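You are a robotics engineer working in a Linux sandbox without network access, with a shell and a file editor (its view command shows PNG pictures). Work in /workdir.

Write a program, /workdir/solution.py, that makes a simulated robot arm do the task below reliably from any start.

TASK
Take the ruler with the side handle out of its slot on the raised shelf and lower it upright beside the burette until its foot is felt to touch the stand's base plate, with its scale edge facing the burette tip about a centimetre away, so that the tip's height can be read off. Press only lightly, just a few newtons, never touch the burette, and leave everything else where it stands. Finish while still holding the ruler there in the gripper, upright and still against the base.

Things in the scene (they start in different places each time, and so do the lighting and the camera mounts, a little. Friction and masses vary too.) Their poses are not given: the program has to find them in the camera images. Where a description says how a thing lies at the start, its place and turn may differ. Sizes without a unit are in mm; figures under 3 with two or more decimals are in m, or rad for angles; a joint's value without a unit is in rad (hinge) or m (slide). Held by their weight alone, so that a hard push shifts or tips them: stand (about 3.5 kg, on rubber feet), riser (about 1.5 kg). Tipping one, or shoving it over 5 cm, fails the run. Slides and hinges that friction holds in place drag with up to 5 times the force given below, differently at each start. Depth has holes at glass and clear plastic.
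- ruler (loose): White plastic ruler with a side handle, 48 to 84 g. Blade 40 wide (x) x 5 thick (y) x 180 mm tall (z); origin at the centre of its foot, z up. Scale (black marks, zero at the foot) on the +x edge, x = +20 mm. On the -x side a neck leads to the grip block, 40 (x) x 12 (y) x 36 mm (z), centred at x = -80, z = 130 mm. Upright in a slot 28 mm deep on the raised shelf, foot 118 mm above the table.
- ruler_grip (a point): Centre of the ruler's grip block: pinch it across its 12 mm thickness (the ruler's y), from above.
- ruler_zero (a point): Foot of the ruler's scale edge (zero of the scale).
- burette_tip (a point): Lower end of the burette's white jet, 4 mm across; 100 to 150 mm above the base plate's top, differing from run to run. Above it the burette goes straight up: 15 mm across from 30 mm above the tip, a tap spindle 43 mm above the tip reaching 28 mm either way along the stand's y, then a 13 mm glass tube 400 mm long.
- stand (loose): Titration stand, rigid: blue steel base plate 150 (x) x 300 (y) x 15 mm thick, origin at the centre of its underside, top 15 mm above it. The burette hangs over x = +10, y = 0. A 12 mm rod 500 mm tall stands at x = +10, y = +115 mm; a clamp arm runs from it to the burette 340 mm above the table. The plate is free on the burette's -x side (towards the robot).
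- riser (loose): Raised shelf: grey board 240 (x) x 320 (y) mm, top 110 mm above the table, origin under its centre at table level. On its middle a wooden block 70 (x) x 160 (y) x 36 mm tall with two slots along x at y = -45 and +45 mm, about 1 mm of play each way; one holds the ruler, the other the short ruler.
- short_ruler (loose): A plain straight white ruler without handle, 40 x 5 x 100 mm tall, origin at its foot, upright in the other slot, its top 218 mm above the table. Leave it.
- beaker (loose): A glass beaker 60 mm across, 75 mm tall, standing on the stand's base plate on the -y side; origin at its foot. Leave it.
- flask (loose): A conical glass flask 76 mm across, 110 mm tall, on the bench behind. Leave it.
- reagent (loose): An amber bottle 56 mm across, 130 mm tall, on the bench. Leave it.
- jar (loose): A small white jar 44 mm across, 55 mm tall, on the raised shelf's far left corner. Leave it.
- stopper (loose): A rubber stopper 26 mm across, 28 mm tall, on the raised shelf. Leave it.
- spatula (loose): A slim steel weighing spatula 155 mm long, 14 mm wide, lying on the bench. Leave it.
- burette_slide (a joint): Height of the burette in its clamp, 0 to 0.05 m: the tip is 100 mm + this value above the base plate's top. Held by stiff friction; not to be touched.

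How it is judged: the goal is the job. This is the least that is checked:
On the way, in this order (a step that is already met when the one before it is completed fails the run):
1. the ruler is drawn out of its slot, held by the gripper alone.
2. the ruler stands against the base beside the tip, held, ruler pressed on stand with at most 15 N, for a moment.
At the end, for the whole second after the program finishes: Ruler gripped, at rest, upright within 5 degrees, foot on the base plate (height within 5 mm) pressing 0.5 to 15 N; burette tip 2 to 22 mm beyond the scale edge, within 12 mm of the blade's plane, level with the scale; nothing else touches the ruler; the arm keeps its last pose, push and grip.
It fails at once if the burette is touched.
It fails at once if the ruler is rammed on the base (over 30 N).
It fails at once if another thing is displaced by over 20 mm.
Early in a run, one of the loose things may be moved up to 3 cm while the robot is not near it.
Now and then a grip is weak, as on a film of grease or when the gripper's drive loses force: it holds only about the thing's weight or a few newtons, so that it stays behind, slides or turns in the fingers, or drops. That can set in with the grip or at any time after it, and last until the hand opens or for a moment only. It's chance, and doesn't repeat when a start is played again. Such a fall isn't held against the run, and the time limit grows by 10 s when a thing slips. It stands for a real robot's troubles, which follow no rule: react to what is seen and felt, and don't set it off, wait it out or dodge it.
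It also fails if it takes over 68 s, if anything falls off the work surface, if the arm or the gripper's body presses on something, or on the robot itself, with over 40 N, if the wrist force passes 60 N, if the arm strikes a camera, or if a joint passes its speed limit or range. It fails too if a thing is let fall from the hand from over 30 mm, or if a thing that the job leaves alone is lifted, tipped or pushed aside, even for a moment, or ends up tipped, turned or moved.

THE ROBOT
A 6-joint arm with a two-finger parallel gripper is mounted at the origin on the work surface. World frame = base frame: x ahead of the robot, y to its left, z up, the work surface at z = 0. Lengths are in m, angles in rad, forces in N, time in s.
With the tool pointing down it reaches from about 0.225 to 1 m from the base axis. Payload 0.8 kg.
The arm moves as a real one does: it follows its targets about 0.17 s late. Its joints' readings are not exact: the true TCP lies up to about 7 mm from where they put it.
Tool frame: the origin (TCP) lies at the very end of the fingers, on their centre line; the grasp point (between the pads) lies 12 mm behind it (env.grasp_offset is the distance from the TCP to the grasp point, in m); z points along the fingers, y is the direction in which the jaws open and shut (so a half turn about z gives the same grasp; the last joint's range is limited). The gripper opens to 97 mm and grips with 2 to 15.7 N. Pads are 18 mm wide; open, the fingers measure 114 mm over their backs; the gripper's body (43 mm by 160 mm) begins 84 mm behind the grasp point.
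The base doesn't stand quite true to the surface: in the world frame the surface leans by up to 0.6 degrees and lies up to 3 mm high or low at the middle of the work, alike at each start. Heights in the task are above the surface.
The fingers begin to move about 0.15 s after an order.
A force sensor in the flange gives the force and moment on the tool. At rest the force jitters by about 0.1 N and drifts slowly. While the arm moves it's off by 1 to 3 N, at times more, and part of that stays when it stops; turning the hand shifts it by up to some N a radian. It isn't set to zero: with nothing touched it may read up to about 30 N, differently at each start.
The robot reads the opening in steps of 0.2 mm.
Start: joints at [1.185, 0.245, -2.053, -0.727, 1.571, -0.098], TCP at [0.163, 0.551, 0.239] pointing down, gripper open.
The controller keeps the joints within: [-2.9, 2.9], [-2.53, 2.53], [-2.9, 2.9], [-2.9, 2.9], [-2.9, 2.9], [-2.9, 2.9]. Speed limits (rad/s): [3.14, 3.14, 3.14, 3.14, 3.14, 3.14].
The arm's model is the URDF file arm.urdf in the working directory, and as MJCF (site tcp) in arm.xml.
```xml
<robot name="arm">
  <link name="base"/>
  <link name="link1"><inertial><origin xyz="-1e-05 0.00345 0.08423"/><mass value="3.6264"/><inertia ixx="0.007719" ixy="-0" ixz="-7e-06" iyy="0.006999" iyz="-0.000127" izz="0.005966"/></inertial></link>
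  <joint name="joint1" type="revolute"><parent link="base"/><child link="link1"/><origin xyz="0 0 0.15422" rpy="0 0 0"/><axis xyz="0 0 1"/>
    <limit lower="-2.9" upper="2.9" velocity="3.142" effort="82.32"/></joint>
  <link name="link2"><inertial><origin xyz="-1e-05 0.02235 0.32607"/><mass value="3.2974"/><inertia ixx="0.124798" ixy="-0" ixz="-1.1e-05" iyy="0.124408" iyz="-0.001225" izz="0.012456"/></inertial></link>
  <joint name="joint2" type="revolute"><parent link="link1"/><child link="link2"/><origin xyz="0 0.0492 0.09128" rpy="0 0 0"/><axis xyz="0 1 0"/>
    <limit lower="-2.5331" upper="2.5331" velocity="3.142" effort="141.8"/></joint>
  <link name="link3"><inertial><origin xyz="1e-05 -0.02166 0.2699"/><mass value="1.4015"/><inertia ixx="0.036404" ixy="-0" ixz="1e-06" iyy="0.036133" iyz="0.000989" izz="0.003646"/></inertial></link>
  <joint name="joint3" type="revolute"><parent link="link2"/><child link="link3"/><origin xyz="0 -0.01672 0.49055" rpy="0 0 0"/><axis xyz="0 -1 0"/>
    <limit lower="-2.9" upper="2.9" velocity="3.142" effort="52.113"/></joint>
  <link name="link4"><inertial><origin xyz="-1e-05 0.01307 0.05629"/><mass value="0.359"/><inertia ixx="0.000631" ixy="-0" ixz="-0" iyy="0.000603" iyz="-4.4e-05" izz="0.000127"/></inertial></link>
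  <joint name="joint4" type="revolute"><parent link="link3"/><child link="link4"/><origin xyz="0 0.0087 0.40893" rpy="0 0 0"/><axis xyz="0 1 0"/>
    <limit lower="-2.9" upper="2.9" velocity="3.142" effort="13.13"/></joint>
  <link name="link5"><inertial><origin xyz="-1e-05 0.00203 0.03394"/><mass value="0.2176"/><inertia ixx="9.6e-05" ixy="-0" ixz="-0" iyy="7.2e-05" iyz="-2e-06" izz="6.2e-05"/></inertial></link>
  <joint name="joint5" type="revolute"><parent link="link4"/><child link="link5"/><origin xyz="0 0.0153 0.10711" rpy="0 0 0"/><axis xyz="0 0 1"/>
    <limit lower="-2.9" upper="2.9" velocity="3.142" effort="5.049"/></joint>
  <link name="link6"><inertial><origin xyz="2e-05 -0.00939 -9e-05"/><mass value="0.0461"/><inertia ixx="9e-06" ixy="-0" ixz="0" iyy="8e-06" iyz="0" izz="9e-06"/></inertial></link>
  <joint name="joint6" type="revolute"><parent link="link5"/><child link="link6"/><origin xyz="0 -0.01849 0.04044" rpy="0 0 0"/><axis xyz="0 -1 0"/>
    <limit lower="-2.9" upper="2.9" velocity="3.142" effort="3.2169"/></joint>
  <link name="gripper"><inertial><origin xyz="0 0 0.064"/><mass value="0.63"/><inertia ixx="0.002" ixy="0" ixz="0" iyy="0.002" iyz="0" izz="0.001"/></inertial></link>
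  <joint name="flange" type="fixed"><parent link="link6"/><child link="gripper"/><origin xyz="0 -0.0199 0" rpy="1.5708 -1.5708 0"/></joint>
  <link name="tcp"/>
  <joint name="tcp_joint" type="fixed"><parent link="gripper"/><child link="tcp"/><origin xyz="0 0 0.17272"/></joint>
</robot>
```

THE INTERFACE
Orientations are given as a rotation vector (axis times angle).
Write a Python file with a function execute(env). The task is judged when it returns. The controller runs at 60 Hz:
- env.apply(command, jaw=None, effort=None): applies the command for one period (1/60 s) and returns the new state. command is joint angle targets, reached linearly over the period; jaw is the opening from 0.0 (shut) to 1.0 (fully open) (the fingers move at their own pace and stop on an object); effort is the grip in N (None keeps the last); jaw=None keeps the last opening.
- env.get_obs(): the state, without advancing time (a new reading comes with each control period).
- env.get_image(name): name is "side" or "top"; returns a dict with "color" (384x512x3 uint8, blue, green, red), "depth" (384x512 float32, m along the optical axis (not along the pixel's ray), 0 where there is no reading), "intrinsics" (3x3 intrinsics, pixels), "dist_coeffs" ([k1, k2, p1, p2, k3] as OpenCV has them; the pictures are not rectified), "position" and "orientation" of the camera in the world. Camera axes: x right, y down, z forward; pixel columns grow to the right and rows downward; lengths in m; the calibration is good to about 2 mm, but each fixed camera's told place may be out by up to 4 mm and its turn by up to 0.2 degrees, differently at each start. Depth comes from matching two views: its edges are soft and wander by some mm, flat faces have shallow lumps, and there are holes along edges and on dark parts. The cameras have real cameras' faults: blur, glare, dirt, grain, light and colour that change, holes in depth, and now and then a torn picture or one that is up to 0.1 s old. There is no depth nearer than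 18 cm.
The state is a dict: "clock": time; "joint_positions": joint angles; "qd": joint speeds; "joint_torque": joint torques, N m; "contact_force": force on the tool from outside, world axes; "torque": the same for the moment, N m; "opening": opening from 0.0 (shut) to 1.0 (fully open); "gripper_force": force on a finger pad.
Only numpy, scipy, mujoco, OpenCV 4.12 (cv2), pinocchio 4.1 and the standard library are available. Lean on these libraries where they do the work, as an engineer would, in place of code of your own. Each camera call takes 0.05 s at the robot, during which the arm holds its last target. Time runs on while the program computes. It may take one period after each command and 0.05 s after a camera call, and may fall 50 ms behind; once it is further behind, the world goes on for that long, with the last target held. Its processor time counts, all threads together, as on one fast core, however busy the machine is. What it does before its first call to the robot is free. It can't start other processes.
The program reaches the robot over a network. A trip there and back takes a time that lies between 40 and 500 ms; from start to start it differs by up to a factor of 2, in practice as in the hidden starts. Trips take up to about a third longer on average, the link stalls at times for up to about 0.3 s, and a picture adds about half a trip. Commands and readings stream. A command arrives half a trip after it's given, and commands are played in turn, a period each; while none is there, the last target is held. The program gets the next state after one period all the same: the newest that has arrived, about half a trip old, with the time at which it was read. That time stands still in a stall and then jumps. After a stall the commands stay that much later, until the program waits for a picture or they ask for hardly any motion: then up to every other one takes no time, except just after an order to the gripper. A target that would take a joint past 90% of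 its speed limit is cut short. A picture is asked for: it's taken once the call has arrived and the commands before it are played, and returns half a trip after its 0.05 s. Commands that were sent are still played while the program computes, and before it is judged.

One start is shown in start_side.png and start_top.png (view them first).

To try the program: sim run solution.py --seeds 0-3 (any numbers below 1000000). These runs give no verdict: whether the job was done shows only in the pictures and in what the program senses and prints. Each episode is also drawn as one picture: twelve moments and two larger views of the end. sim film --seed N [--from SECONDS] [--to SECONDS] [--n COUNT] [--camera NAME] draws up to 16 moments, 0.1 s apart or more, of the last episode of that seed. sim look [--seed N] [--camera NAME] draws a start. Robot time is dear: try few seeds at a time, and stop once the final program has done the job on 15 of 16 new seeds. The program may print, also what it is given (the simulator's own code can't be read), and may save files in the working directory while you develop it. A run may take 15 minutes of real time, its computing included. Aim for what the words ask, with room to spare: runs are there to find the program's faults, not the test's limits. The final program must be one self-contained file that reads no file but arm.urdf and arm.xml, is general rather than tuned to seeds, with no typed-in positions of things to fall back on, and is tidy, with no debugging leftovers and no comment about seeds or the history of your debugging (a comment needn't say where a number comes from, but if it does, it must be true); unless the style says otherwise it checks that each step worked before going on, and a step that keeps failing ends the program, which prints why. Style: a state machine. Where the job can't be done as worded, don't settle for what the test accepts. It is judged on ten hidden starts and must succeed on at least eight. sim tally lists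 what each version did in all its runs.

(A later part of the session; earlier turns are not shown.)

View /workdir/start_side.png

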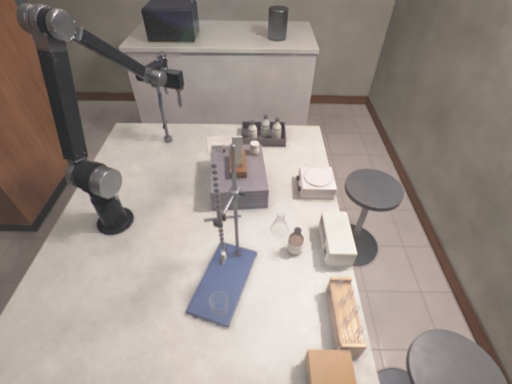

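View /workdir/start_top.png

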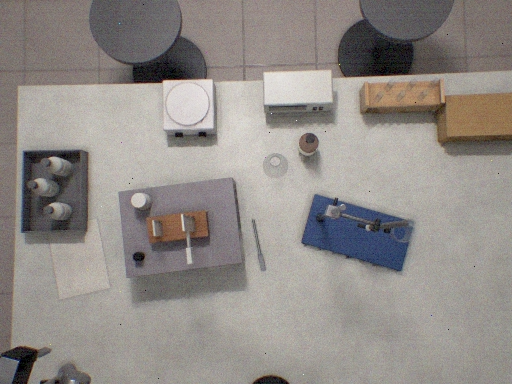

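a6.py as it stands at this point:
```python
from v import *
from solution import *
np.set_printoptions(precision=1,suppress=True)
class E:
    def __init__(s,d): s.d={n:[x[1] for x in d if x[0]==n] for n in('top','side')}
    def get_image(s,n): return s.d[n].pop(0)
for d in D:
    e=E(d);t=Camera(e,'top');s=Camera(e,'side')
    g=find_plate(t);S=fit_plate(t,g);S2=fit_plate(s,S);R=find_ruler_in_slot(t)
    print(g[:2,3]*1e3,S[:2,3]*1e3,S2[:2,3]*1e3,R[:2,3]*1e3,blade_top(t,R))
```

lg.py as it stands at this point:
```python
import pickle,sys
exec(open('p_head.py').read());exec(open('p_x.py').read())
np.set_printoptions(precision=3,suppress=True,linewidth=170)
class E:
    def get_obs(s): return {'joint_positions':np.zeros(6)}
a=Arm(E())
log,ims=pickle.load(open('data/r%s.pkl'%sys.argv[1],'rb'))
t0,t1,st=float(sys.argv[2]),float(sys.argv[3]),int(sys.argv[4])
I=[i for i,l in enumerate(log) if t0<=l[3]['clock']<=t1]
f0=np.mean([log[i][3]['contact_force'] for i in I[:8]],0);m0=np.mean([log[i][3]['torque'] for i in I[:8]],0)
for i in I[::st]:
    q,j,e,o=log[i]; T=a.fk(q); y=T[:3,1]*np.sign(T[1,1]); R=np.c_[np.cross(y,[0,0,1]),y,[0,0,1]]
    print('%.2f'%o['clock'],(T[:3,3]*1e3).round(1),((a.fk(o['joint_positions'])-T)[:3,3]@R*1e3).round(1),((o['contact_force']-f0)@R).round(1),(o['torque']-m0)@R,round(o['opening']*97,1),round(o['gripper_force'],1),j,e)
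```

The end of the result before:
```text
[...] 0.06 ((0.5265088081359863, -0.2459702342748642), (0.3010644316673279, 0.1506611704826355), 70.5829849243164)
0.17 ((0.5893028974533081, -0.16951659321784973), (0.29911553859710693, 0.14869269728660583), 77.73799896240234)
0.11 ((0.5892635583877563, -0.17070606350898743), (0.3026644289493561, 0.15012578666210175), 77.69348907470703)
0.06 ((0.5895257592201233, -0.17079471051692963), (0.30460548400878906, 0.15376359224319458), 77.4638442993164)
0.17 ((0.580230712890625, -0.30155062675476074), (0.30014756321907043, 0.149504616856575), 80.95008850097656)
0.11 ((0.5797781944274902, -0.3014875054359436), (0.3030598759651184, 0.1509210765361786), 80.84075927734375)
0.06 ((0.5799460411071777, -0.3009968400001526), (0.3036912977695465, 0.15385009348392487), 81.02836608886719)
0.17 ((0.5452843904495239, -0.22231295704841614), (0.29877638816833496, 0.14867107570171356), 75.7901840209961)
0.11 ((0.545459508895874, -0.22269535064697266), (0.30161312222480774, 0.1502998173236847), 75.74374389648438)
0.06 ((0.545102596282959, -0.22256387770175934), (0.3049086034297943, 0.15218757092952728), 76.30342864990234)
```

```bash
cd /workdir; sed -i 's/np.ones((2, 2)), anchor=(0, 0))/np.ones((3, 3)))/' solution.py; python3 a6.py && cat solution.py rec.py > x.py && sim run x.py --seeds 0-3
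```

```text
[ 537.7 -336.7] [ 537.4 -335.9] [ 533.4 -337.6] [549.6 339. ] 0.18130955171585084
[ 486.6 -213.5] [ 486.3 -213.7] [ 490.4 -222.8] [551.1 158.3] 0.1753998703956604
[ 526.7 -362.6] [ 527.4 -361.6] [ 527.3 -359.2] [497.3 319.4] 0.1782540090084076
[ 525.7 -233.5] [ 525.9 -232.7] [ 526.6 -231.1] [560.6 287.9] 0.17900860381126407
[ 524.7 -245.6] [ 527.1 -246.8] [ 528.5 -244.3] [527.6 172.6] 0.17302155566215516
[ 589.3 -169.5] [ 589.2 -169.2] [ 590.5 -172.1] [572.7 135.4] 0.17625770044326783
[ 580.2 -301.6] [ 580.3 -301.9] [ 582.4 -294.2] [509.  161.9] 0.17674976658821107
[ 545.3 -222.3] [ 546.5 -222.1] [ 544.6 -217.9] [550.3 238.6] 0.17781895470619205
seed 0: stopped at 58.79 s: the program stopped with an error, or used up its computing time (58.79 s, 2.02 s of it while the program computed)
  peaks (forces smoothed over 0.04 s; joint_speed as a share of its limit): {'wrist_N': 3.58, 'joint_speed': 0.4}
  printed:
    Traceback (most recent call last):
      File "/workdir/x.py", line 779, in execute
        pickle.dump((r.log,r.ims),open('data/r%s.pkl'%tag,'wb'))
        ~~~~~~~~~~~^^^^^^^^^^^^^^^^^^^^^^^^^^^^^^^^^^^^^^^^^^^^^
    OSError: [Errno 27] File too large
      0.0 s  survey
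      0.0 s  approach
      2.7 s  grasp
      6.1 s  draw
             the blade rose 21 mm of 22
      8.5 s  carry
     11.7 s  inspect
             tip 67.6 mm from the edge and -2.3 mm aside, foot 59.0 mm up, lean 0.4 deg, turned -0.4 deg in the hand
     13.9 s  align
             tip 50.7 mm from the edge and -1.2 mm aside, foot 6.9 mm up, lean 0.1 deg, turned -0.6 deg in the hand
             failed: the top camera sees too little of the plate's edges
     17.4 s  inspect
             tip 54.8 mm from the edge and 0.4 mm aside, foot 11.2 mm up, lean 0.1 deg, turned -0.5 deg in the hand
     19.6 s  align
             tip 49.9 mm from the edge and 0.4 mm aside, foot 11.3 mm up, lean 0.1 deg, turned -0.6 deg in the hand
             failed: the top camera sees too little of the plate's edges
     23.2 s  inspect
             tip 55.0 mm from the edge and -0.1 mm aside, foot 11.4 mm up, lean 0.1 deg, turned -0.5 deg in the hand
     25.7 s  align
             tip 50.0 mm from the edge and 0.3 mm aside, foot 10.1 mm up, lean 0.0 deg, turned -0.5 deg in the hand
             failed: the top camera sees too little of the plate's edges
     29.6 s  inspect
             tip 55.0 mm from the edge and -0.4 mm aside, foot 12.1 mm up, lean 0.0 deg, turned -0.5 deg in the hand
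     32.0 s  align
             tip 50.2 mm from the edge and 0.8 mm aside, foot 10.6 mm up, lean 0.1 deg, turned -0.6 deg in the hand
             failed: the top camera sees too little of the plate's edges
     35.7 s  inspect
             tip 54.8 mm from the edge and -0.7 mm aside, foot 11.2 mm up, lean 0.2 deg, turned -0.4 deg in the hand
     38.0 s  align
             tip 50.3 mm from the edge and 0.6 mm aside, foot 9.7 mm up, lean 0.3 deg, turned -0.6 deg in the hand
             failed: the top camera sees too little of the plate's edges
     41.5 s  inspect
             tip 55.1 mm from the edge and -0.5 mm aside, foot 11.6 mm up, lean 0.2 deg, turned -0.5 deg in the hand
     43.8 s  align
             tip 49.8 mm from the edge and 0.9 mm aside, foot 10.6 mm up, lean 0.0 deg, turned -0.5 deg in the hand
             failed: the top camera sees too little of the plate's edges
     47.2 s  inspect
             tip 55.1 mm from the edge and -0.5 mm aside, foot 11.0 mm up, lean 0.0 deg, turned -0.5 deg in the hand
     49.4 s  align
             tip 50.3 mm from the edge and -0.4 mm aside, foot 10.4 mm up, lean 0.2 deg, turned -0.7 deg in the hand
             failed: the top camera sees too little of the plate's edges
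     52.9 s  inspect
             tip 54.7 mm from the edge and 0.4 mm aside, foot 12.3 mm up, lean 0.3 deg, turned -0.4 deg in the hand
     55.2 s  align
             tip 50.1 mm from the edge and -0.2 mm aside, foot 11.6 mm up, lean 0.2 deg, turned -0.6 deg in the hand
             failed: the top camera sees too little of the plate's edges
    Giving up: 'inspect' keeps failing: the top camera sees too little of the plate's edges
    tag 454600
seed 1: stopped at 68.00 s: out of time (68.0 s, 2.08 s of it while the program computed)
  peaks (forces smoothed over 0.04 s; joint_speed as a share of its limit): {'wrist_N': 6.65, 'joint_speed': 0.46}
  printed:
    Traceback (most recent call last):
      File "/workdir/x.py", line 776, in execute
        try: _ex(r)
             ~~~^^^
      File "/workdir/x.py", line 763, in execute
        Job(env).run()
        ~~~~~~~~~~~~^^
      File "/workdir/x.py", line 537, in run
        state = getattr(self, state)()
      File "/workdir/x.py", line 690, in inspect
        arm.move(self.hand_for(STANDOFF_X + 0.005, 0, PLATE_TOP + HOVER + 0.003), speed=0.1)
        ~~~~~~~~^^^^^^^^^^^^^^^^^^^^^^^^^^^^^^^^^^^^^^^^^^^^^^^^^^^^^^^^^^^^^^^^^^^^^^^^^^^^
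      File "/workdir/x.py", line 489, in move
        self.step(target)
        ~~~~~~~~~^^^^^^^^
      File "/workdir/x.py", line 447, in step
        self.state = self.env.apply(self.q, jaw=self.jaw, effort=self.effort)
                     ~~~~~~~~~~~~~~^^^^^^^^^^^^^^^^^^^^^^^^^^^^^^^^^^^^^^^^^^
      File "/workdir/x.py", line 769, in apply
        o=s.e.apply(q,jaw=jaw,effort=effort); s.log.append((np.array(q),jaw,effort,o)); return o
    Over: ended
    
    During handling of the above exception, another exception occurred:
    
    Traceback (most recent call last):
      File "/workdir/x.py", line 779, in execute
        pickle.dump((r.log,r.ims),open('data/r%s.pkl'%tag,'wb'))
        ~~~~~~~~~~~^^^^^^^^^^^^^^^^^^^^^^^^^^^^^^^^^^^^^^^^^^^^^
    OSError: [Errno 27] File too large
      0.0 s  survey
      0.0 s  approach
      3.2 s  grasp
      6.8 s  draw
             the blade rose 27 mm of 22
      9.4 s  carry
     12.0 s  inspect
             tip 66.9 mm from the edge and -4.2 mm aside, foot 57.8 mm up, lean 0.5 deg, turned -0.5 deg in the hand
     14.5 s  align
             tip 50.0 mm from the edge and -1.3 mm aside, foot 7.0 mm up, lean 0.0 deg, turned -0.5 deg in the hand
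             tip 13.7 mm from the edge and -0.5 mm aside, foot 10.9 mm up, lean 0.5 deg, turned -0.1 deg in the hand
     18.4 s  press
     23.5 s  verify
             tip 13.7 mm from the edge and -0.2 mm aside, foot 4.7 mm up, lean 0.1 deg, turned -0.5 deg in the hand
             pressing with 6.5 N
     24.8 s  inspect
             tip 54.2 mm from the edge and 0.0 mm aside, foot 9.3 mm up, lean 2.6 deg, turned -3.2 deg in the hand
     27.5 s  align
             tip 49.9 mm from the edge and -0.2 mm aside, foot 8.0 mm up, lean 0.0 deg, turned -3.2 deg in the hand
             tip 13.9 mm from the edge and 0.0 mm aside, foot 6.7 mm up, lean 0.2 deg, turned -3.0 deg in the hand
     31.3 s  press
     36.5 s  verify
             tip 13.8 mm from the edge and -0.2 mm aside, foot -1.2 mm up, lean 0.1 deg, turned -3.1 deg in the hand
             pressing with 6.2 N
     37.8 s  inspect
             tip 53.8 mm from the edge and 0.4 mm aside, foot 9.5 mm up, lean 2.8 deg, turned -6.0 deg in the hand
     40.2 s  align
             tip 50.0 mm from the edge and -0.6 mm aside, foot 8.4 mm up, lean 0.0 deg, turned -5.9 deg in the hand
             tip 13.6 mm from the edge and 0.2 mm aside, foot 6.5 mm up, lean 0.4 deg, turned -5.6 deg in the hand
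     44.1 s  press
     49.0 s  verify
             tip 13.6 mm from the edge and 0.4 mm aside, foot 0.5 mm up, lean 0.2 deg, turned -5.7 deg in the hand
             pressing with 6.3 N
     50.4 s  inspect
             tip 53.7 mm from the edge and 0.3 mm aside, foot 9.4 mm up, lean 2.8 deg, turned -8.7 deg in the hand
     52.8 s  align
             tip 49.8 mm from the edge and -0.2 mm aside, foot 9.8 mm up, lean 0.1 deg, turned -8.7 deg in the hand
             tip 13.8 mm from the edge and -0.0 mm aside, foot 7.5 mm up, lean 0.4 deg, turned -8.3 deg in the hand
     56.7 s  press
     64.2 s  verify
             tip 14.4 mm from the edge and -1.3 mm aside, foot 5.5 mm up, lean 0.6 deg, turned -9.3 deg in the hand
             pressing with 0.0 N
     65.8 s  inspect
             tip 56.0 mm from the edge and 0.7 mm aside, foot 9.5 mm up, lean 0.9 deg, turned -9.6 deg in the hand
    tag 439658
seed 2: stopped at 53.30 s: the program stopped with an error, or used up its computing time (53.3 s, 1.6 s of it while the program computed)
  peaks (forces smoothed over 0.04 s; joint_speed as a share of its limit): {'wrist_N': 6.68, 'joint_speed': 0.41}
  printed:
    Traceback (most recent call last):
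      File "/workdir/x.py", line 779, in execute
        pickle.dump((r.log,r.ims),open('data/r%s.pkl'%tag,'wb'))
        ~~~~~~~~~~~^^^^^^^^^^^^^^^^^^^^^^^^^^^^^^^^^^^^^^^^^^^^^
    OSError: [Errno 27] File too large
      0.0 s  survey
      0.0 s  approach
      2.6 s  grasp
             failed: the grip is weak
      6.1 s  reseat
      7.2 s  approach
      8.3 s  grasp
     13.0 s  draw
             the blade rose 24 mm of 22
     15.4 s  carry
     18.6 s  inspect
             tip 65.8 mm from the edge and -3.5 mm aside, foot 55.0 mm up, lean 0.5 deg, turned -0.5 deg in the hand
     20.9 s  align
             tip 50.3 mm from the edge and -0.2 mm aside, foot 11.2 mm up, lean 0.1 deg, turned -0.4 deg in the hand
             tip 13.4 mm from the edge and -0.4 mm aside, foot 7.4 mm up, lean 0.4 deg, turned -0.0 deg in the hand
     24.3 s  press
     28.9 s  verify
             tip 13.7 mm from the edge and -0.4 mm aside, foot 2.5 mm up, lean 0.3 deg, turned -0.7 deg in the hand
             pressing with 6.5 N
     30.1 s  inspect
             tip 54.0 mm from the edge and -0.3 mm aside, foot 9.5 mm up, lean 3.8 deg, turned -4.2 deg in the hand
     32.4 s  align
             tip 50.0 mm from the edge and 0.1 mm aside, foot 10.1 mm up, lean 0.1 deg, turned -4.1 deg in the hand
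             tip 12.4 mm from the edge and -0.5 mm aside, foot 8.3 mm up, lean 0.5 deg, turned -3.6 deg in the hand
     35.9 s  press
     40.9 s  verify
             tip 12.5 mm from the edge and -0.8 mm aside, foot 0.2 mm up, lean 0.2 deg, turned -3.9 deg in the hand
             pressing with 6.3 N
     42.0 s  inspect
             tip 54.2 mm from the edge and -0.2 mm aside, foot 9.5 mm up, lean 3.5 deg, turned -7.6 deg in the hand
     44.2 s  align
             tip 50.1 mm from the edge and -0.0 mm aside, foot 10.4 mm up, lean 0.3 deg, turned -7.3 deg in the hand
             tip 13.5 mm from the edge and -0.1 mm aside, foot 7.8 mm up, lean 0.1 deg, turned -7.2 deg in the hand
     47.7 s  press
     52.2 s  verify
             tip 13.4 mm from the edge and -0.0 mm aside, foot 2.4 mm up, lean 0.1 deg, turned -7.5 deg in the hand
             pressing with 6.0 N
    Done: the ruler stands on the plate beside the tip.
    tag 449346
seed 3: stopped at 39.93 s: the program stopped with an error, or used up its computing time (39.93 s, 1.04 s of it while the program computed)
  peaks (forces smoothed over 0.04 s; joint_speed as a share of its limit): {'wrist_N': 7.89, 'joint_speed': 0.34}
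  printed:
    Traceback (most recent call last):
      File "/workdir/x.py", line 779, in execute
        pickle.dump((r.log,r.ims),open('data/r%s.pkl'%tag,'wb'))
        ~~~~~~~~~~~^^^^^^^^^^^^^^^^^^^^^^^^^^^^^^^^^^^^^^^^^^^^^
    OSError: [Errno 27] File too large
      0.0 s  survey
      0.0 s  approach
      2.8 s  grasp
      8.0 s  draw
             the blade rose 23 mm of 22
     10.4 s  carry
     13.2 s  inspect
             tip 66.1 mm from the edge and -4.3 mm aside, foot 56.9 mm up, lean 0.8 deg, turned -0.8 deg in the hand
     15.6 s  align
             tip 51.0 mm from the edge and -0.0 mm aside, foot 10.7 mm up, lean 0.2 deg, turned -0.7 deg in the hand
             tip 14.2 mm from the edge and 0.6 mm aside, foot 5.7 mm up, lean 0.9 deg, turned -1.5 deg in the hand
     18.9 s  press
     23.5 s  verify
             tip 13.7 mm from the edge and 0.3 mm aside, foot 5.7 mm up, lean 0.6 deg, turned -1.2 deg in the hand
             pressing with 6.1 N
     24.8 s  inspect
             tip 54.9 mm from the edge and -0.3 mm aside, foot 9.7 mm up, lean 3.0 deg, turned -3.7 deg in the hand
     27.1 s  align
             tip 50.3 mm from the edge and 0.5 mm aside, foot 9.7 mm up, lean 0.2 deg, turned -3.5 deg in the hand
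             tip 13.7 mm from the edge and 0.6 mm aside, foot 4.0 mm up, lean 0.4 deg, turned -3.8 deg in the hand
     30.6 s  press
     39.9 s  regrip
             failed: the ruler gives way in the fingers
     39.9 s  regrip
             failed: the ruler gives way in the fingers
     39.9 s  regrip
             failed: the ruler gives way in the fingers
    Giving up: 'regrip' keeps failing: the ruler gives way in the fingers
    tag 462613
seed 0 drawn, picture: /workdir/pics/film_15_0.png
seed 1 drawn, picture: /workdir/pics/film_15_1.png
seed 2 drawn, picture: /workdir/pics/film_15_2.png
seed 3 drawn, picture: /workdir/pics/film_15_3.png
4 run
```

```bash
cd /workdir; ls -la data; cat > ld.py <<'E'
import pickle,glob,numpy as np
def load(tag):
    fs=sorted(glob.glob('data/s%s_*.pkl'%tag))
    if fs:
        log=pickle.load(open(fs[0],'rb')); ims=[x for f in fs[1:] for x in pickle.load(open(f,'rb'))]
        for x in ims: x[2]['depth']=x[2]['depth'].astype('f4')/1e4
        return log,ims
    u=pickle._Unpickler(open('data/r%s.pkl'%tag,'rb'))
    try: return u.load()
    except Exception:
        allv=[x for s in u.metastack+[u.stack] for x in s]
        return allv[0],[x for x in allv if isinstance(x,tuple) and len(x)==3 and isinstance(x[2],dict)]
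E
sed -i "s#^log,ims=.*#from ld import load; log,ims=load(sys.argv[1])#" lg.py
cat > rec.py <<'E'

class _Rec:
    def __init__(s,env): s.e=env; s.log=[]; s.ims=[]; s.grasp_offset=env.grasp_offset
    def get_obs(s): return s.e.get_obs()
    def apply(s,q,jaw=None,effort=None):
        jaw,effort=_fault(s,jaw,effort)
        o=s.e.apply(q,jaw=jaw,effort=effort); s.log.append((np.array(q),jaw,effort,o)); return _mask(s,o)
    def get_image(s,n):
        im=s.e.get_image(n); s.ims.append((n,len(s.log),im)); return im
def _fault(s,j,e): return j,e
def _mask(s,o): return o
_ex=execute
def execute(env):
    import pickle,glob,os
    r=_Rec(env)
    try: _ex(r)
    finally:
        tag='%d'%(abs(r.ims[0][2]['position'][0])*1e6); print('tag',tag)
        for f in glob.glob('data/s%s_*'%tag): os.remove(f)
        pickle.dump(r.log,open('data/s%s_00.pkl'%tag,'wb'))
        for k in range(0,len(r.ims),24):
            pickle.dump([(n,i,dict(im,depth=(np.minimum(im['depth'],6)*1e4).astype('u2'))) for n,i,im in r.ims[k:k+24]],open('data/s%s_%02d.pkl'%(tag,1+k//24),'wb'))
E
python3 lg.py 439658 18.3 25 8; echo; python3 lg.py 439658 56.6 66 12; echo; python3 lg.py 462613 30.5 40 12; echo;  python3 lg.py 449346 4.3 13 10
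```

```text
total 348200
drwxr-xr-x 2 agent agent     4096 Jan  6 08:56 .
drwxr-xr-x 4 agent agent     4096 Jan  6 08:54 ..
-rw-r--r-- 1 agent agent 11013473 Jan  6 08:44 g436891.pkl
-rw-r--r-- 1 agent agent 11013473 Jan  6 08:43 g439658.pkl
-rw-r--r-- 1 agent agent 11013473 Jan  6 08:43 g440320.pkl
-rw-r--r-- 1 agent agent 11013473 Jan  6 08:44 g448538.pkl
-rw-r--r-- 1 agent agent 11013473 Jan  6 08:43 g449346.pkl
-rw-r--r-- 1 agent agent 11013473 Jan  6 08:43 g454600.pkl
-rw-r--r-- 1 agent agent 11013473 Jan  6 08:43 g462613.pkl
-rw-r--r-- 1 agent agent 11013473 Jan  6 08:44 g476593.pkl
-rw-r--r-- 1 agent agent 67108864 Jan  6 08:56 r439658.pkl
-rw-r--r-- 1 agent agent 67108864 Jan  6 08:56 r449346.pkl
-rw-r--r-- 1 agent agent 67108864 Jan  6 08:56 r454600.pkl
-rw-r--r-- 1 agent agent 67108864 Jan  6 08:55 r462613.pkl
18.36 [ 390.9 -247.1  137.4] [-0. -0. -0.] [-0.   0.1 -0.2] [0.001 0.004 0.003] 12.0 15.7 0.0 15.7
18.60 [ 390.9 -247.1  137.4] [-0. -0. -0.] [-0.1  0.1 -0.1] [-0.003  0.002  0.004] 12.0 15.7 0.0 15.7
18.73 [ 390.9 -247.1  137.4] [-0. -0. -0.] [ 0.1 -0.2 -0.1] [ 0.002  0.003 -0.002] 12.0 15.7 0.0 15.7
18.87 [ 390.9 -247.1  137.2] [0.  0.  0.3] [ 0.1 -0.1 -0. ] [-0.001  0.005 -0.001] 12.0 15.7 0.0 15.7
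19.00 [ 390.9 -247.1  136.9] [0.  0.  0.5] [-0.  -0.  -0.1] [-0.003  0.002  0.001] 12.0 15.7 0.0 15.7
19.13 [ 390.9 -247.1  136.6] [0.  0.1 0.5] [ 0.  -0.1 -0.1] [ 0.003 -0.006  0.007] 12.0 15.7 0.0 15.7
19.27 [ 390.9 -247.1  136.4] [-0.1  0.2  0.2] [-0.  -0.3  0. ] [ 0.003 -0.004 -0.003] 12.0 15.7 0.0 15.7
19.40 [ 390.9 -247.1  136.1] [0.  0.1 0.3] [ 0.3 -0.3 -0. ] [-0.    -0.012 -0.004] 12.0 15.7 0.0 15.7
19.53 [ 390.9 -247.1  135.8] [ 0.2 -0.2  0.6] [ 0.3 -0.4 -0. ] [ 0.001  0.001 -0.   ] 12.0 15.7 0.0 15.7
19.67 [ 390.9 -247.1  135.6] [ 0.3 -0.4  0.7] [-0.1 -0.2 -0. ] [-0.002  0.004  0.001] 12.0 15.7 0.0 15.7
19.80 [ 390.9 -247.1  135.3] [ 0.5 -0.5  0.9] [ 0.  -0.4  0.1] [ 0.002 -0.001 -0.004] 12.0 15.7 0.0 15.7
19.93 [ 390.9 -247.1  135. ] [ 0.6 -0.6  1. ] [-0.  -0.3 -0.3] [-0.004  0.004 -0.004] 12.0 15.7 0.0 15.7
20.07 [ 390.9 -247.1  134.8] [ 0.6 -0.7  1. ] [-0.3 -0.2  0.1] [ 0.006 -0.002  0.002] 12.0 15.7 0.0 15.7
20.20 [ 390.9 -247.1  134.5] [ 0.7 -0.8  1.1] [-0.1 -0.   0.2] [ 0.001 -0.002 -0.003] 12.0 15.7 0.0 15.7
20.32 [ 390.9 -247.1  134.2] [ 0.8 -0.9  1.2] [-0.1 -0.1 -0. ] [ 0.    -0.001 -0.   ] 12.0 15.7 0.0 15.7
20.47 [ 390.9 -247.1  134. ] [ 0.9 -1.   1.2] [-0.  -0.3 -0.2] [-0.004 -0.003 -0.001] 12.0 15.7 0.0 15.7
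20.60 [ 390.9 -247.1  133.7] [ 0.9 -1.1  1.3] [-0.1 -0.3  0.1] [-0.015 -0.013 -0.005] 12.0 15.7 0.0 15.7
20.73 [ 390.9 -247.1  133.4] [ 0.3 -0.3  0.7] [ 0.  -0.5  0.4] [ 0.001 -0.003 -0.01 ] 12.0 15.7 0.0 15.7
20.87 [ 390.9 -247.   133.2] [ 0.1 -0.1  0.6] [ 0.  -0.7  0.3] [-0.    -0.005 -0.008] 12.0 15.7 0.0 15.7
21.00 [ 390.9 -247.   132.9] [ 0.1 -0.   0.5] [ 0.1 -0.4  0.3] [-0.001 -0.006 -0.003] 12.0 15.7 0.0 15.7
21.13 [ 390.9 -247.   132.6] [ 0.1 -0.   0.5] [ 0.1 -0.4  0.3] [-0.002 -0.001 -0.011] 12.0 15.7 0.0 15.7
21.27 [ 390.9 -247.   132.4] [0.1 0.  0.5] [ 0.4 -0.6  0.1] [-0.002 -0.008 -0.004] 12.0 15.7 0.0 15.7
21.40 [ 390.9 -247.   132.1] [0.  0.  0.5] [ 0.3 -0.3  0.2] [-0.003 -0.009 -0.005] 12.0 15.7 0.0 15.7
21.53 [ 390.9 -247.   131.8] [0.  0.  0.5] [ 0.  -0.3  0.5] [-0.012 -0.008 -0.002] 12.0 15.7 0.0 15.7
21.67 [ 390.8 -247.   131.6] [0.  0.  0.5] [ 0.1 -0.4  0.5] [-0.002 -0.003 -0.007] 12.0 15.7 0.0 15.7
21.80 [ 390.8 -247.   131.3] [0.  0.  0.5] [ 0.3 -0.3  0.5] [-0.003 -0.009  0.001] 12.0 15.7 0.0 15.7
21.93 [ 390.8 -247.   131. ] [0.  0.  0.5] [ 0.1 -0.4  0.3] [-0.008 -0.013 -0.002] 12.0 15.7 0.0 15.7
22.07 [ 390.8 -247.   130.8] [0.  0.  0.5] [ 0.5 -0.3  0.4] [-0.003 -0.014  0.   ] 12.0 15.7 0.0 15.7
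22.20 [ 390.8 -247.   130.5] [0.  0.  0.5] [ 0.2 -0.4  0.6] [ 0.002 -0.008 -0.003] 12.0 15.7 0.0 15.7
22.33 [ 390.8 -247.   130.2] [0.  0.  0.5] [ 0.2 -0.3  0.5] [-0.003 -0.009 -0.005] 12.0 15.7 0.0 15.7
22.46 [ 390.8 -247.   130. ] [0.  0.  0.5] [ 0.3 -0.5  0.4] [-0.006 -0.012 -0.001] 12.0 15.7 0.0 15.7
22.60 [ 390.8 -247.   129.7] [-0.  -0.   0.5] [0.2 0.1 0.7] [ 0.01  -0.014  0.   ] 12.0 15.7 0.0 15.7
22.73 [ 390.8 -247.   129.4] [-0.  -0.   0.5] [ 0.2 -0.2  0.4] [-0.005 -0.012  0.005] 12.0 15.7 0.0 15.7
22.87 [ 390.8 -247.   129.2] [-0.  -0.   0.5] [ 0.3 -0.1  0.7] [ 0.004 -0.007 -0.001] 12.0 15.7 0.0 15.7
22.99 [ 390.8 -247.   129. ] [ 0.1 -0.2  0.6] [0.2 0.1 1.6] [ 0.035 -0.014  0.009] 12.0 15.7 0.0 15.7
23.12 [ 390.8 -247.   129. ] [ 0.2 -0.3  0.5] [-0.2  0.3  2.6] [ 0.059 -0.019  0.021] 12.0 15.7 0.0 15.7
23.27 [ 390.8 -247.   129. ] [ 0.3 -0.4  0.4] [-0.3  0.4  3.6] [0.078 0.004 0.023] 12.0 15.7 0.0 15.7
23.40 [ 390.8 -247.   129. ] [ 0.3 -0.4  0.4] [-0.5  0.3  4.1] [0.083 0.029 0.021] 12.0 15.7 0.0 15.7
23.53 [ 390.8 -247.   129. ] [ 0.3 -0.4  0.4] [-0.7  0.3  4.6] [0.084 0.044 0.023] 12.0 15.7 0.0 15.7
24.73 [ 390.8 -247.   129. ] [ 0.1 -0.2  0.2] [-0.8 -0.1  6.5] [-0.065  0.007 -0.004] 12.0 15.7 0.0 15.7
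24.86 [ 390.8 -247.   129. ] [ 0.1 -0.2  0.2] [-1.  -0.2  6.7] [-0.062  0.007 -0.006] 12.0 15.7 0.0 15.7
25.00 [ 386.6 -248.   129.5] [ 4.4 -0.2 -0.3] [-0.9 -0.2  6.6] [-0.069 -0.001 -0.01 ] 12.0 15.7 0.0 15.7

56.66 [ 389.  -247.6  135.6] [-0.  0.  0.] [ 0.1  0.  -0.2] [ 0.002 -0.001  0.   ] 12.0 15.7 0.0 15.7
56.95 [ 389.  -247.6  135.6] [-0. -0. -0.] [ 0.1 -0.   0.2] [-0.     0.002 -0.003] 12.0 15.7 0.0 15.7
57.15 [ 389.  -247.6  135.3] [-0.   0.   0.3] [ 0.  -0.1 -0. ] [0.003 0.002 0.004] 12.0 15.7 0.0 15.7
57.35 [ 389.  -247.6  134.9] [ 0.  -0.   0.7] [-0.1 -0.  -0.1] [ 0.003 -0.001 -0.006] 12.0 15.7 0.0 15.7
57.55 [ 389.  -247.6  134.5] [-0.1  0.1  0.3] [-0.   0.1  0.1] [ 0.002 -0.004  0.006] 12.0 15.7 0.0 15.7
57.75 [ 389.  -247.6  134.1] [ 0.1 -0.1  0.5] [0.2 0.1 0. ] [ 0.002 -0.002  0.003] 12.0 15.7 0.0 15.7
57.95 [ 389.  -247.6  133.7] [ 0.3 -0.4  0.8] [0.1 0.2 0. ] [ 0.004 -0.004  0.006] 12.0 15.7 0.0 15.7
58.15 [ 389.  -247.6  133.3] [ 0.5 -0.6  0.9] [0.  0.1 0.4] [ 0.003 -0.003  0.001] 12.0 15.7 0.0 15.7
58.35 [ 389.  -247.6  132.9] [ 0.7 -0.8  1.1] [0.1 0.3 0.3] [ 0.005 -0.006  0.01 ] 12.0 15.7 0.0 15.7
58.55 [ 389.  -247.6  132.5] [ 0.8 -0.9  1.2] [0.1 0.2 0.1] [ 0.002 -0.006  0.006] 12.0 15.7 0.0 15.7
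58.75 [ 389.  -247.6  132.1] [ 0.9 -1.1  1.3] [0.2 0.2 0.1] [ 0.008 -0.003  0.003] 12.0 15.7 0.0 15.7
58.95 [ 389.  -247.6  131.7] [ 0.4 -0.5  0.8] [ 0.5 -0.   0. ] [-0.    -0.002  0.007] 12.0 15.7 0.0 15.7
59.15 [ 389.  -247.6  131.3] [ 0.1 -0.1  0.6] [ 0.3 -0.1 -0. ] [-0.001  0.003  0.001] 12.0 15.7 0.0 15.7
59.35 [ 389.  -247.6  130.9] [ 0.  -0.   0.5] [ 0.2 -0.2 -0. ] [-0.    -0.003  0.001] 12.0 15.7 0.0 15.7
59.55 [ 389.  -247.6  130.5] [ 0.  -0.   0.5] [ 0.3 -0.4  0.1] [ 0.001  0.003 -0.008] 12.0 15.7 0.0 15.7
59.75 [ 389.  -247.6  130.1] [ 0.  -0.   0.5] [ 0.4 -0.3 -0.1] [ 0.001 -0.006  0.003] 12.0 15.7 0.0 15.7
59.95 [ 389.  -247.5  129.7] [ 0.  -0.   0.5] [ 0.5 -0.4 -0. ] [-0.005  0.    -0.003] 12.0 15.7 0.0 15.7
60.15 [ 389.  -247.5  129.3] [ 0.  -0.   0.5] [ 0.2 -0.3 -0.1] [-0.001  0.002 -0.002] 12.0 15.7 0.0 15.7
60.35 [ 389.  -247.5  128.9] [ 0.  -0.   0.5] [ 0.2 -0.3  0.5] [0.012 0.018 0.001] 12.0 15.7 0.0 15.7
60.55 [ 389.  -247.5  128.6] [ 0.2 -0.3  0.7] [-0.6 -0.2  1.8] [0.061 0.043 0.007] 12.0 15.7 0.0 15.7
60.75 [ 389.  -247.5  128.6] [ 0.4 -0.4  0.5] [-0.8  0.1  3.5] [0.095 0.09  0.013] 12.0 15.7 0.0 15.7
60.94 [ 389.  -247.5  128.6] [ 0.4 -0.5  0.5] [-1.   0.   4.8] [0.103 0.172 0.013] 12.0 15.7 0.0 15.7
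61.15 [ 389.  -247.5  128.8] [ 0.3 -0.5  0.3] [-1.4 -0.1  5.5] [0.102 0.207 0.01 ] 12.0 15.7 0.0 15.7
61.34 [ 389.  -247.5  128.8] [ 0.2 -0.3  0.2] [-1.4 -0.5  6.5] [-0.028  0.166 -0.004] 12.0 15.7 0.0 15.7
61.55 [ 389.  -247.5  128.8] [ 0.2 -0.3  0.2] [-1.3 -0.5  6.5] [-0.029  0.158 -0.005] 12.0 15.7 0.0 15.7
61.74 [ 389.  -247.5  129.2] [ 0.2 -0.3 -0.2] [-1.4 -0.6  6.4] [-0.026  0.163 -0.007] 12.0 15.7 0.0 15.7
61.95 [ 389.  -247.5  129.2] [ 0.2 -0.3 -0.2] [-1.4 -0.7  6.5] [-0.029  0.163 -0.01 ] 12.0 15.7 0.0 15.7
62.15 [ 389.  -247.5  129.6] [ 0.2 -0.3 -0.6] [-1.4 -0.6  6.5] [-0.026  0.164 -0.012] 12.0 15.7 0.0 15.7
62.35 [ 389.  -247.5  129.6] [ 0.2 -0.3 -0.7] [-1.4 -0.5  6.7] [-0.029  0.167 -0.002] 12.0 15.7 0.0 15.7
62.55 [ 389.  -247.5  129.6] [ 0.2 -0.3 -0.7] [-1.3 -0.6  6.5] [-0.022  0.158 -0.007] 12.0 15.7 0.0 15.7
62.75 [ 389.  -247.6  130.1] [ 0.2 -0.3 -1.1] [-1.4 -0.6  6.5] [-0.032  0.163 -0.007] 12.0 15.7 0.0 15.7
62.95 [ 389.  -247.6  130.1] [ 0.2 -0.3 -1.1] [-1.3 -0.7  6.6] [-0.029  0.164 -0.001] 12.0 15.7 0.0 15.7
63.15 [ 389.  -247.6  130.1] [ 0.2 -0.3 -1.1] [-1.5 -0.5  6.7] [-0.028  0.158 -0.003] 12.0 15.7 0.0 15.7
63.35 [ 389.  -247.6  130.5] [ 0.1 -0.2 -1.6] [-1.4 -1.1  6.6] [-0.133  0.206 -0.02 ] 12.0 15.7 0.0 15.7
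63.55 [ 389.  -247.6  130.5] [-0.  -0.2 -1.6] [-1.5 -1.3  6.9] [-0.186  0.232 -0.025] 12.0 15.7 0.0 15.7
63.75 [ 389.  -247.6  131. ] [-0.  -0.2 -2.1] [-1.6 -1.4  7.1] [-0.197  0.233 -0.025] 12.0 15.7 0.0 15.7
63.95 [ 389.  -247.6  131. ] [-0.2  0.1 -2.3] [-0.6 -1.2  5.3] [-0.24   0.037 -0.035] 12.0 15.7 0.0 15.7
64.15 [ 389.  -247.6  131. ] [-0.7  0.7 -2.7] [-0.  -1.7  4.8] [-0.297 -0.032 -0.04 ] 12.0 15.7 0.0 15.7
64.34 [ 389.  -247.6  131. ] [-0.9  1.4 -2.4] [ 0.1 -0.7  0.3] [-0.013 -0.027 -0.016] 12.0 15.7 0.0 15.7
64.55 [ 389.  -247.6  131. ] [-0.8  1.2 -1.3] [ 0.2 -0.8  0.1] [-0.008 -0.004 -0.007] 12.0 15.7 0.0 15.7
65.83 [ 389.  -247.6  131. ] [-0.2  0.6 -0.4] [ 0.1 -0.3  0. ] [ 0.002  0.001 -0.002] 12.0 15.7 0.0 15.7

30.62 [ 422.2 -230.2  135.5] [-0. -0.  0.] [-0.1 -0.  -0. ] [-0.002  0.     0.003] 12.0 15.7 0.0 15.7
30.99 [ 422.2 -230.2  135.5] [-0. -0.  0.] [-0.1 -0.   0.1] [-0.002  0.002  0.001] 12.0 15.7 0.0 15.7
31.19 [ 422.2 -230.2  135.3] [-0.   0.   0.2] [-0.2  0.1 -0. ] [ 0.002 -0.001  0.001] 12.0 15.7 0.0 15.7
31.38 [ 422.2 -230.2  134.9] [-0.  -0.   0.6] [ 0.1  0.1 -0.1] [ 0.002  0.001 -0.   ] 12.0 15.7 0.0 15.7
31.59 [ 422.2 -230.2  134.5] [-0.1  0.1  0.2] [0.1 0.  0.1] [ 0.002  0.004 -0.003] 12.0 15.7 0.0 15.7
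31.79 [ 422.2 -230.2  134.1] [ 0.  -0.   0.4] [-0.2 -0.2 -0. ] [-0.002  0.    -0.001] 12.0 15.7 0.0 15.7
31.99 [ 422.1 -230.2  133.7] [ 0.4 -0.2  0.7] [ 0.  -0.2 -0. ] [-0.001 -0.002 -0.003] 12.0 15.7 0.0 15.7
32.19 [ 422.1 -230.2  133.3] [ 0.6 -0.4  0.8] [-0.1  0.1  0.1] [0.005 0.005 0.002] 12.0 15.7 0.0 15.7
32.39 [ 422.1 -230.2  132.9] [ 0.8 -0.5  0.9] [-0.3 -0.2 -0.2] [-0.001 -0.001  0.002] 12.0 15.7 0.0 15.7
32.59 [ 422.1 -230.2  132.5] [ 0.9 -0.6  1.1] [-0.2 -0.3 -0.2] [-0.002  0.003  0.002] 12.0 15.7 0.0 15.7
32.79 [ 422.1 -230.2  132.1] [ 1.1 -0.7  1.2] [-0.3 -0.1  0.2] [ 0.006  0.003 -0.   ] 12.0 15.7 0.0 15.7
32.98 [ 422.1 -230.2  131.7] [ 1.2 -0.8  1.3] [ 0.1 -0.3  0.1] [-0.011 -0.022 -0.003] 12.0 15.7 0.0 15.7
33.19 [ 422.1 -230.2  131.3] [ 0.2 -0.1  0.6] [-0.1 -0.2 -0.1] [ 0.001 -0.001 -0.001] 12.0 15.7 0.0 15.7
33.39 [ 422.1 -230.2  130.9] [ 0.1 -0.   0.5] [ 0.2 -0.   0.2] [ 0.    -0.     0.003] 12.0 15.7 0.0 15.7
33.59 [ 422.1 -230.2  130.5] [ 0.  -0.   0.5] [ 0.3 -0.1 -0. ] [-0.005 -0.002 -0.005] 12.0 15.7 0.0 15.7
33.79 [ 422.1 -230.2  130.1] [0.  0.  0.4] [ 0.1 -0.1 -0.1] [ 0.005 -0.002 -0.   ] 12.0 15.7 0.0 15.7
33.99 [ 422.1 -230.2  129.7] [0.  0.  0.4] [ 0.1  0.  -0.1] [ 0.005 -0.002  0.006] 12.0 15.7 0.0 15.7
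34.19 [ 422.1 -230.2  129.3] [0.  0.  0.4] [ 0.3 -0.   0. ] [-0.001 -0.004  0.001] 12.0 15.7 0.0 15.7
34.39 [ 422.1 -230.2  128.9] [ 0.1 -0.   0.5] [-0.1 -0.1  0.8] [0.016 0.004 0.002] 12.0 15.7 0.0 15.7
34.59 [ 422.1 -230.2  128.6] [ 0.3 -0.2  0.7] [-0.3  0.2  1.9] [0.058 0.046 0.006] 12.0 15.7 0.0 15.7
34.79 [ 422.1 -230.2  128.6] [ 0.4 -0.3  0.5] [-0.7  0.4  3.5] [0.081 0.091 0.016] 12.0 15.7 0.0 15.7
34.99 [ 422.1 -230.2  128.6] [ 0.4 -0.3  0.5] [-1.2  0.3  4.8] [0.088 0.193 0.022] 12.0 15.7 0.0 15.7
35.19 [ 422.1 -230.2  128.7] [ 0.4 -0.3  0.3] [-1.1  0.1  5.1] [0.071 0.151 0.017] 12.0 15.7 0.0 15.7
35.39 [ 422.1 -230.2  128.7] [ 0.2 -0.2  0.2] [-0.5 -0.1  5.9] [-0.036 -0.009 -0.007] 12.0 15.7 0.0 15.7
35.58 [ 422.1 -230.2  128.7] [ 0.2 -0.2  0.2] [-0.8 -0.1  5.7] [-0.042 -0.012 -0.005] 12.0 15.7 0.0 15.7
35.79 [ 422.1 -230.2  129. ] [ 0.2 -0.2 -0.1] [-0.5 -0.2  5.8] [-0.038 -0.01  -0.001] 12.0 15.7 0.0 15.7
35.99 [ 422.1 -230.2  129. ] [ 0.2 -0.2 -0.1] [-0.8 -0.3  5.8] [-0.041 -0.011 -0.004] 12.0 15.7 0.0 15.7
36.19 [ 422.1 -230.2  129.4] [ 0.2 -0.2 -0.4] [-0.7 -0.2  5.7] [-0.042 -0.006 -0.004] 12.0 15.7 0.0 15.7
36.39 [ 422.1 -230.2  129.4] [ 0.2 -0.2 -0.4] [-0.8 -0.3  5.8] [-0.041 -0.009 -0.009] 12.0 15.7 0.0 15.7
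36.59 [ 422.1 -230.2  129.4] [ 0.2 -0.2 -0.4] [-0.7 -0.1  5.8] [-0.039 -0.007 -0.006] 12.0 15.7 0.0 15.7
36.79 [ 422.1 -230.2  129.7] [ 0.2 -0.2 -0.8] [-0.7 -0.2  5.8] [-0.041 -0.014 -0.003] 12.0 15.7 0.0 15.7
36.99 [ 422.1 -230.2  129.7] [ 0.2 -0.2 -0.8] [-0.6 -0.3  5.8] [-0.049 -0.011 -0.005] 12.0 15.7 0.0 15.7
37.19 [ 422.1 -230.2  129.7] [ 0.2 -0.2 -0.8] [-0.8 -0.   5.8] [-0.039 -0.008 -0.008] 12.0 15.7 0.0 15.7
37.39 [ 422.1 -230.2  130. ] [ 0.2 -0.2 -1.1] [-0.5 -0.   5.8] [-0.041 -0.008 -0.01 ] 12.0 15.7 0.0 15.7
37.59 [ 422.1 -230.2  130. ] [ 0.2 -0.1 -1.1] [-0.6 -0.4  6.1] [-0.074 -0.04  -0.009] 12.0 15.7 0.0 15.7
37.79 [ 422.1 -230.2  130.4] [ 0.2 -0.1 -1.5] [-0.7 -0.2  6.2] [-0.075 -0.043 -0.01 ] 12.0 15.7 0.0 15.7
37.99 [ 422.1 -230.2  130.4] [ 0.  -0.1 -1.6] [-0.7 -0.5  6.8] [-0.136 -0.    -0.025] 12.0 15.7 0.0 15.7
38.19 [ 422.1 -230.2  130.4] [-0.  -0.1 -1.6] [-1.  -0.7  6.6] [-0.163  0.02  -0.027] 12.0 15.7 0.0 15.7
38.39 [ 422.1 -230.2  130.8] [-0.  -0.1 -2. ] [-1.  -0.6  6.6] [-0.159  0.022 -0.029] 12.0 15.7 0.0 15.7
38.59 [ 422.1 -230.2  130.8] [-0.2  0.  -2.2] [-1.2 -1.   7.3] [-0.247  0.092 -0.043] 12.0 15.7 0.0 15.7
38.79 [ 422.1 -230.2  130.8] [-0.3  0.  -2.2] [-1.4 -1.1  7.4] [-0.257  0.125 -0.045] 12.0 15.7 0.0 15.7
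38.99 [ 422.1 -230.2  131.4] [-0.4  0.1 -2.9] [-1.8 -1.1  7.8] [-0.29   0.219 -0.048] 12.0 15.7 0.0 15.7
39.19 [ 422.1 -230.2  131.4] [-0.6  0.2 -3. ] [-1.9 -1.3  8.4] [-0.337  0.227 -0.059] 12.0 15.7 0.0 15.7
39.39 [ 422.1 -230.2  132.1] [-0.6  0.2 -3.7] [-1.8 -1.3  8.3] [-0.335  0.232 -0.06 ] 12.0 15.7 0.0 15.7
39.59 [ 422.1 -230.2  132.1] [-0.9  0.5 -3.9] [-0.2 -1.4  6.1] [-0.353 -0.087 -0.059] 12.0 15.7 0.0 15.7
39.79 [ 422.1 -230.2  132.1] [-1.1  0.6 -4.1] [-1.  -1.5  6.8] [-0.401  0.036 -0.073] 12.0 15.7 0.0 15.7

4.31 [413.4 310.4 237.9] [ 2.5  1.1 16.1] [ 0.3 -0.1  0. ] [ 0.004 -0.002 -0.001] 48.5 0.0 0.5 15.7
4.47 [413.4 310.4 237.6] [1.  0.5 4.1] [-0.   0.5 -0. ] [-0.002  0.006 -0.001] 48.5 0.0 0.5 15.7
4.64 [413.4 310.4 237.6] [0.5 0.3 1.1] [0.1 0.1 0.6] [-0.005  0.004 -0.   ] 48.5 0.0 0.5 15.7
4.81 [413.4 310.4 237.6] [0.3 0.2 0.6] [0.3 0.3 0.1] [-0.003  0.003 -0.003] 48.5 0.0 0.5 15.7
4.97 [413.4 310.4 237.6] [0.1 0.1 0.3] [ 0.3 -0.   0.4] [-0.006  0.005 -0.003] 48.5 0.0 0.0 3.0
5.13 [413.4 310.4 237.6] [0.1 0.  0.1] [0.2 0.  0.2] [-0.001  0.003 -0.   ] 48.5 0.0 0.0 3.0
5.30 [413.4 310.4 237.6] [0. 0. 0.] [0.2 0.1 0.3] [-0.003  0.001  0.003] 33.5 0.0 0.0 3.0
5.47 [413.4 310.4 237.6] [-0.   0.1  0. ] [0.2 0.2 0.5] [ 0.001  0.003 -0.014] 12.0 3.0 0.0 3.0
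5.64 [413.4 310.4 237.6] [-0.   0.1  0. ] [0.2 0.3 0.5] [0.029 0.009 0.003] 12.0 3.0 0.0 3.0
5.80 [413.4 310.4 237.6] [-0.   0.1  0. ] [0.2 0.  0.5] [0.026 0.01  0.004] 12.0 6.6 0.0 15.7
5.97 [413.4 310.4 237.6] [-0.   0.1  0. ] [0.1 0.  0.4] [0.017 0.005 0.001] 12.0 6.6 0.0 15.7
6.14 [413.4 310.4 237.6] [-0.   0.1  0. ] [0.  0.2 0.4] [0.023 0.003 0.007] 12.0 6.6 0.5 15.7
6.31 [413.4 310.4 237.6] [-0.   0.1  0. ] [0.1 0.2 0.3] [ 0.003  0.003 -0.002] 15.2 0.0 0.5 15.7
6.47 [413.4 310.4 237.6] [-0.   0.1  0. ] [ 0.2 -0.   0.4] [-0.008 -0.004 -0.002] 37.8 0.0 0.5 15.7
6.63 [413.4 310.4 237.6] [-0.   0.1  0. ] [0.2 0.  0.2] [-0.003  0.005 -0.002] 48.1 0.0 0.5 15.7
6.80 [413.4 310.4 239.5] [-0.   0.1 -1.8] [ 0.2 -0.1  0.2] [-0.001 -0.    -0.003] 48.5 0.0 0.5 15.7
6.97 [413.4 310.3 263.4] [ -0.5  -0.1 -26.1] [ 0.5 -0.   0.9] [ 0.007 -0.015 -0.002] 48.5 0.0 0.5 15.7
7.14 [413.4 310.3 286.2] [ -3.8  -1.5 -37.6] [ 1.2  0.  -0.4] [ 0.017 -0.004 -0.004] 48.5 0.0 0.5 15.7
7.30 [411.8 310.1 287.9] [ -0.5  -0.7 -16. ] [ 0.2 -0.2  0.1] [ 0.022 -0.011 -0.003] 48.5 0.0 0.5 15.7
7.47 [388.1 306.8 291.3] [22.9 -0.9 -8.5] [-0.3 -0.2 -1.1] [ 0.008  0.004 -0.003] 48.5 0.0 0.5 15.7
7.64 [354.3 302.1 296.2] [43.9 -1.3 -4.1] [ 0.9 -0.3 -0.1] [ 0.006 -0.022  0.002] 48.5 0.0 0.5 15.7
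7.81 [344.1 300.7 297.7] [23.3 -1.3 -0.6] [-0.8 -0.3 -0.1] [ 0.009  0.023 -0.003] 48.5 0.0 0.5 15.7
7.97 [344.1 300.7 297.7] [ 6.  -0.8  1.4] [-0.2 -0.2  0.1] [0.009 0.026 0.001] 48.5 0.0 0.5 15.7
8.13 [344.1 300.7 297.7] [ 1.7 -0.3  0.4] [0.2 0.1 0.1] [0.003 0.004 0.   ] 48.5 0.0 0.5 15.7
8.67 [344.1 300.7 297.7] [ 0.   0.1 -0. ] [ 0.4 -0.2 -0.1] [ 0.004  0.007 -0.001] 48.5 0.0 0.5 15.7
8.84 [348.7 301.2 297. ] [-4.6  0.2  0.7] [ 0.4 -0.2 -0. ] [0.009 0.005 0.003] 48.5 0.0 0.5 15.7
9.00 [364.4 302.9 294.7] [-20.4   0.7   2.6] [-0.2  0.1  0.4] [0.016 0.021 0.001] 48.5 0.0 0.5 15.7
9.18 [386.5 305.2 291.4] [-29.    1.6   3.5] [-0.5 -0.  -0.6] [ 0.015  0.007 -0.014] 48.5 0.0 0.5 15.7
9.34 [404.6 307.2 288.8] [-24.5   1.4   3.2] [0.1 0.4 0.3] [-0.001 -0.016 -0.004] 48.5 0.0 0.5 15.7
9.51 [411.9 308.  282.6] [-12.3   0.6   6.2] [-0.6 -0.7 -0.4] [ 0.006 -0.021 -0.013] 48.5 0.0 0.5 15.7
9.62 [412.2 308.  265.4] [-4.8  0.2 20.8] [-0.3 -0.   0. ] [ 0.001 -0.02  -0.011] 48.5 0.0 0.5 15.7
9.83 [412.2 308.1 246.3] [ 2.7  1.3 32.3] [-0.   0.   0.2] [ 0.005 -0.014 -0.008] 48.5 0.0 0.5 15.7
10.01 [412.2 308.1 237.9] [ 1.7  0.8 25.7] [-0.4  0.4  0.9] [-0.004  0.004 -0.007] 48.5 0.0 0.5 15.7
10.17 [412.2 308.1 237.6] [0.2 0.2 8.8] [ 0.1 -0.2  0. ] [ 0.002  0.002 -0.   ] 48.5 0.0 0.5 15.7
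10.34 [412.2 308.1 237.6] [-0.   0.   1.2] [-0.1 -0.   0.1] [ 0.001  0.    -0.01 ] 48.5 0.0 0.5 15.7
10.50 [412.2 308.1 237.6] [0.2 0.1 0.6] [-0.1 -0.1  0.1] [ 0.    -0.001 -0.002] 48.5 0.0 0.5 15.7
10.68 [412.2 308.1 237.6] [0.1 0.1 0.3] [ 0.2 -0.1  0. ] [-0.004 -0.001 -0.005] 48.5 0.0 0.5 15.7
10.83 [412.2 308.1 237.6] [0.  0.1 0.2] [-0.1 -0.2  0.1] [ 0.003  0.01  -0.008] 48.5 0.0 0.0 3.0
11.01 [412.2 308.1 237.6] [0.  0.  0.1] [-0.  -0.3  0.2] [ 0.007  0.001 -0.003] 45.2 0.0 0.0 3.0
11.18 [412.2 308.1 237.6] [-0.  0.  0.] [-0.  -0.3  0.1] [0.002 0.006 0.002] 22.8 0.0 0.0 3.0
11.33 [412.2 308.1 237.6] [-0.   0.1  0. ] [-0.1  0.4  0. ] [ 0.125 -0.012  0.021] 12.1 3.0 0.0 3.0
11.51 [412.2 308.1 237.6] [-0.   0.1  0. ] [-0.   0.2  0.3] [ 0.124 -0.019  0.026] 12.1 3.0 0.0 3.0
11.67 [412.1 309.1 237.6] [-0.  -0.9  0. ] [0.  0.1 0.2] [ 0.125 -0.02   0.019] 12.1 3.0 0.0 3.0
11.84 [412.  309.6 237.6] [-0.  -1.4  0. ] [-0.   0.2  0.1] [ 0.115 -0.008  0.018] 12.1 3.0 0.0 3.0
12.00 [412.  309.6 237.6] [ 0.  -1.3 -0.4] [-0.8  0.1  2.7] [0.13  0.126 0.021] 12.3 3.0 0.0 3.0
12.17 [412.  309.7 237.6] [ 0.  -1.5 -0.5] [-0.8  0.5  2.5] [0.153 0.108 0.024] 12.3 3.0 0.0 3.0
12.34 [411.8 311.3 237.7] [ 0.  -3.  -0.6] [-1.1 -0.   3.5] [0.123 0.196 0.028] 12.3 3.0 0.0 3.0
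12.51 [411.8 311.3 237.7] [-0.7 -1.7 -1.1] [-1.4 -0.4  3.6] [0.062 0.248 0.017] 12.1 3.0 0.0 3.0
12.67 [411.8 311.3 237.7] [-1.1 -1.1 -1.3] [-1.5 -0.7  3.2] [-0.043  0.237 -0.011] 12.0 3.0 0.0 3.0
12.83 [411.8 311.3 237.7] [-0.8 -0.8 -1.1] [-1.8 -1.1  1.9] [-0.231  0.42  -0.071] 12.0 15.7 0.0 15.7
```

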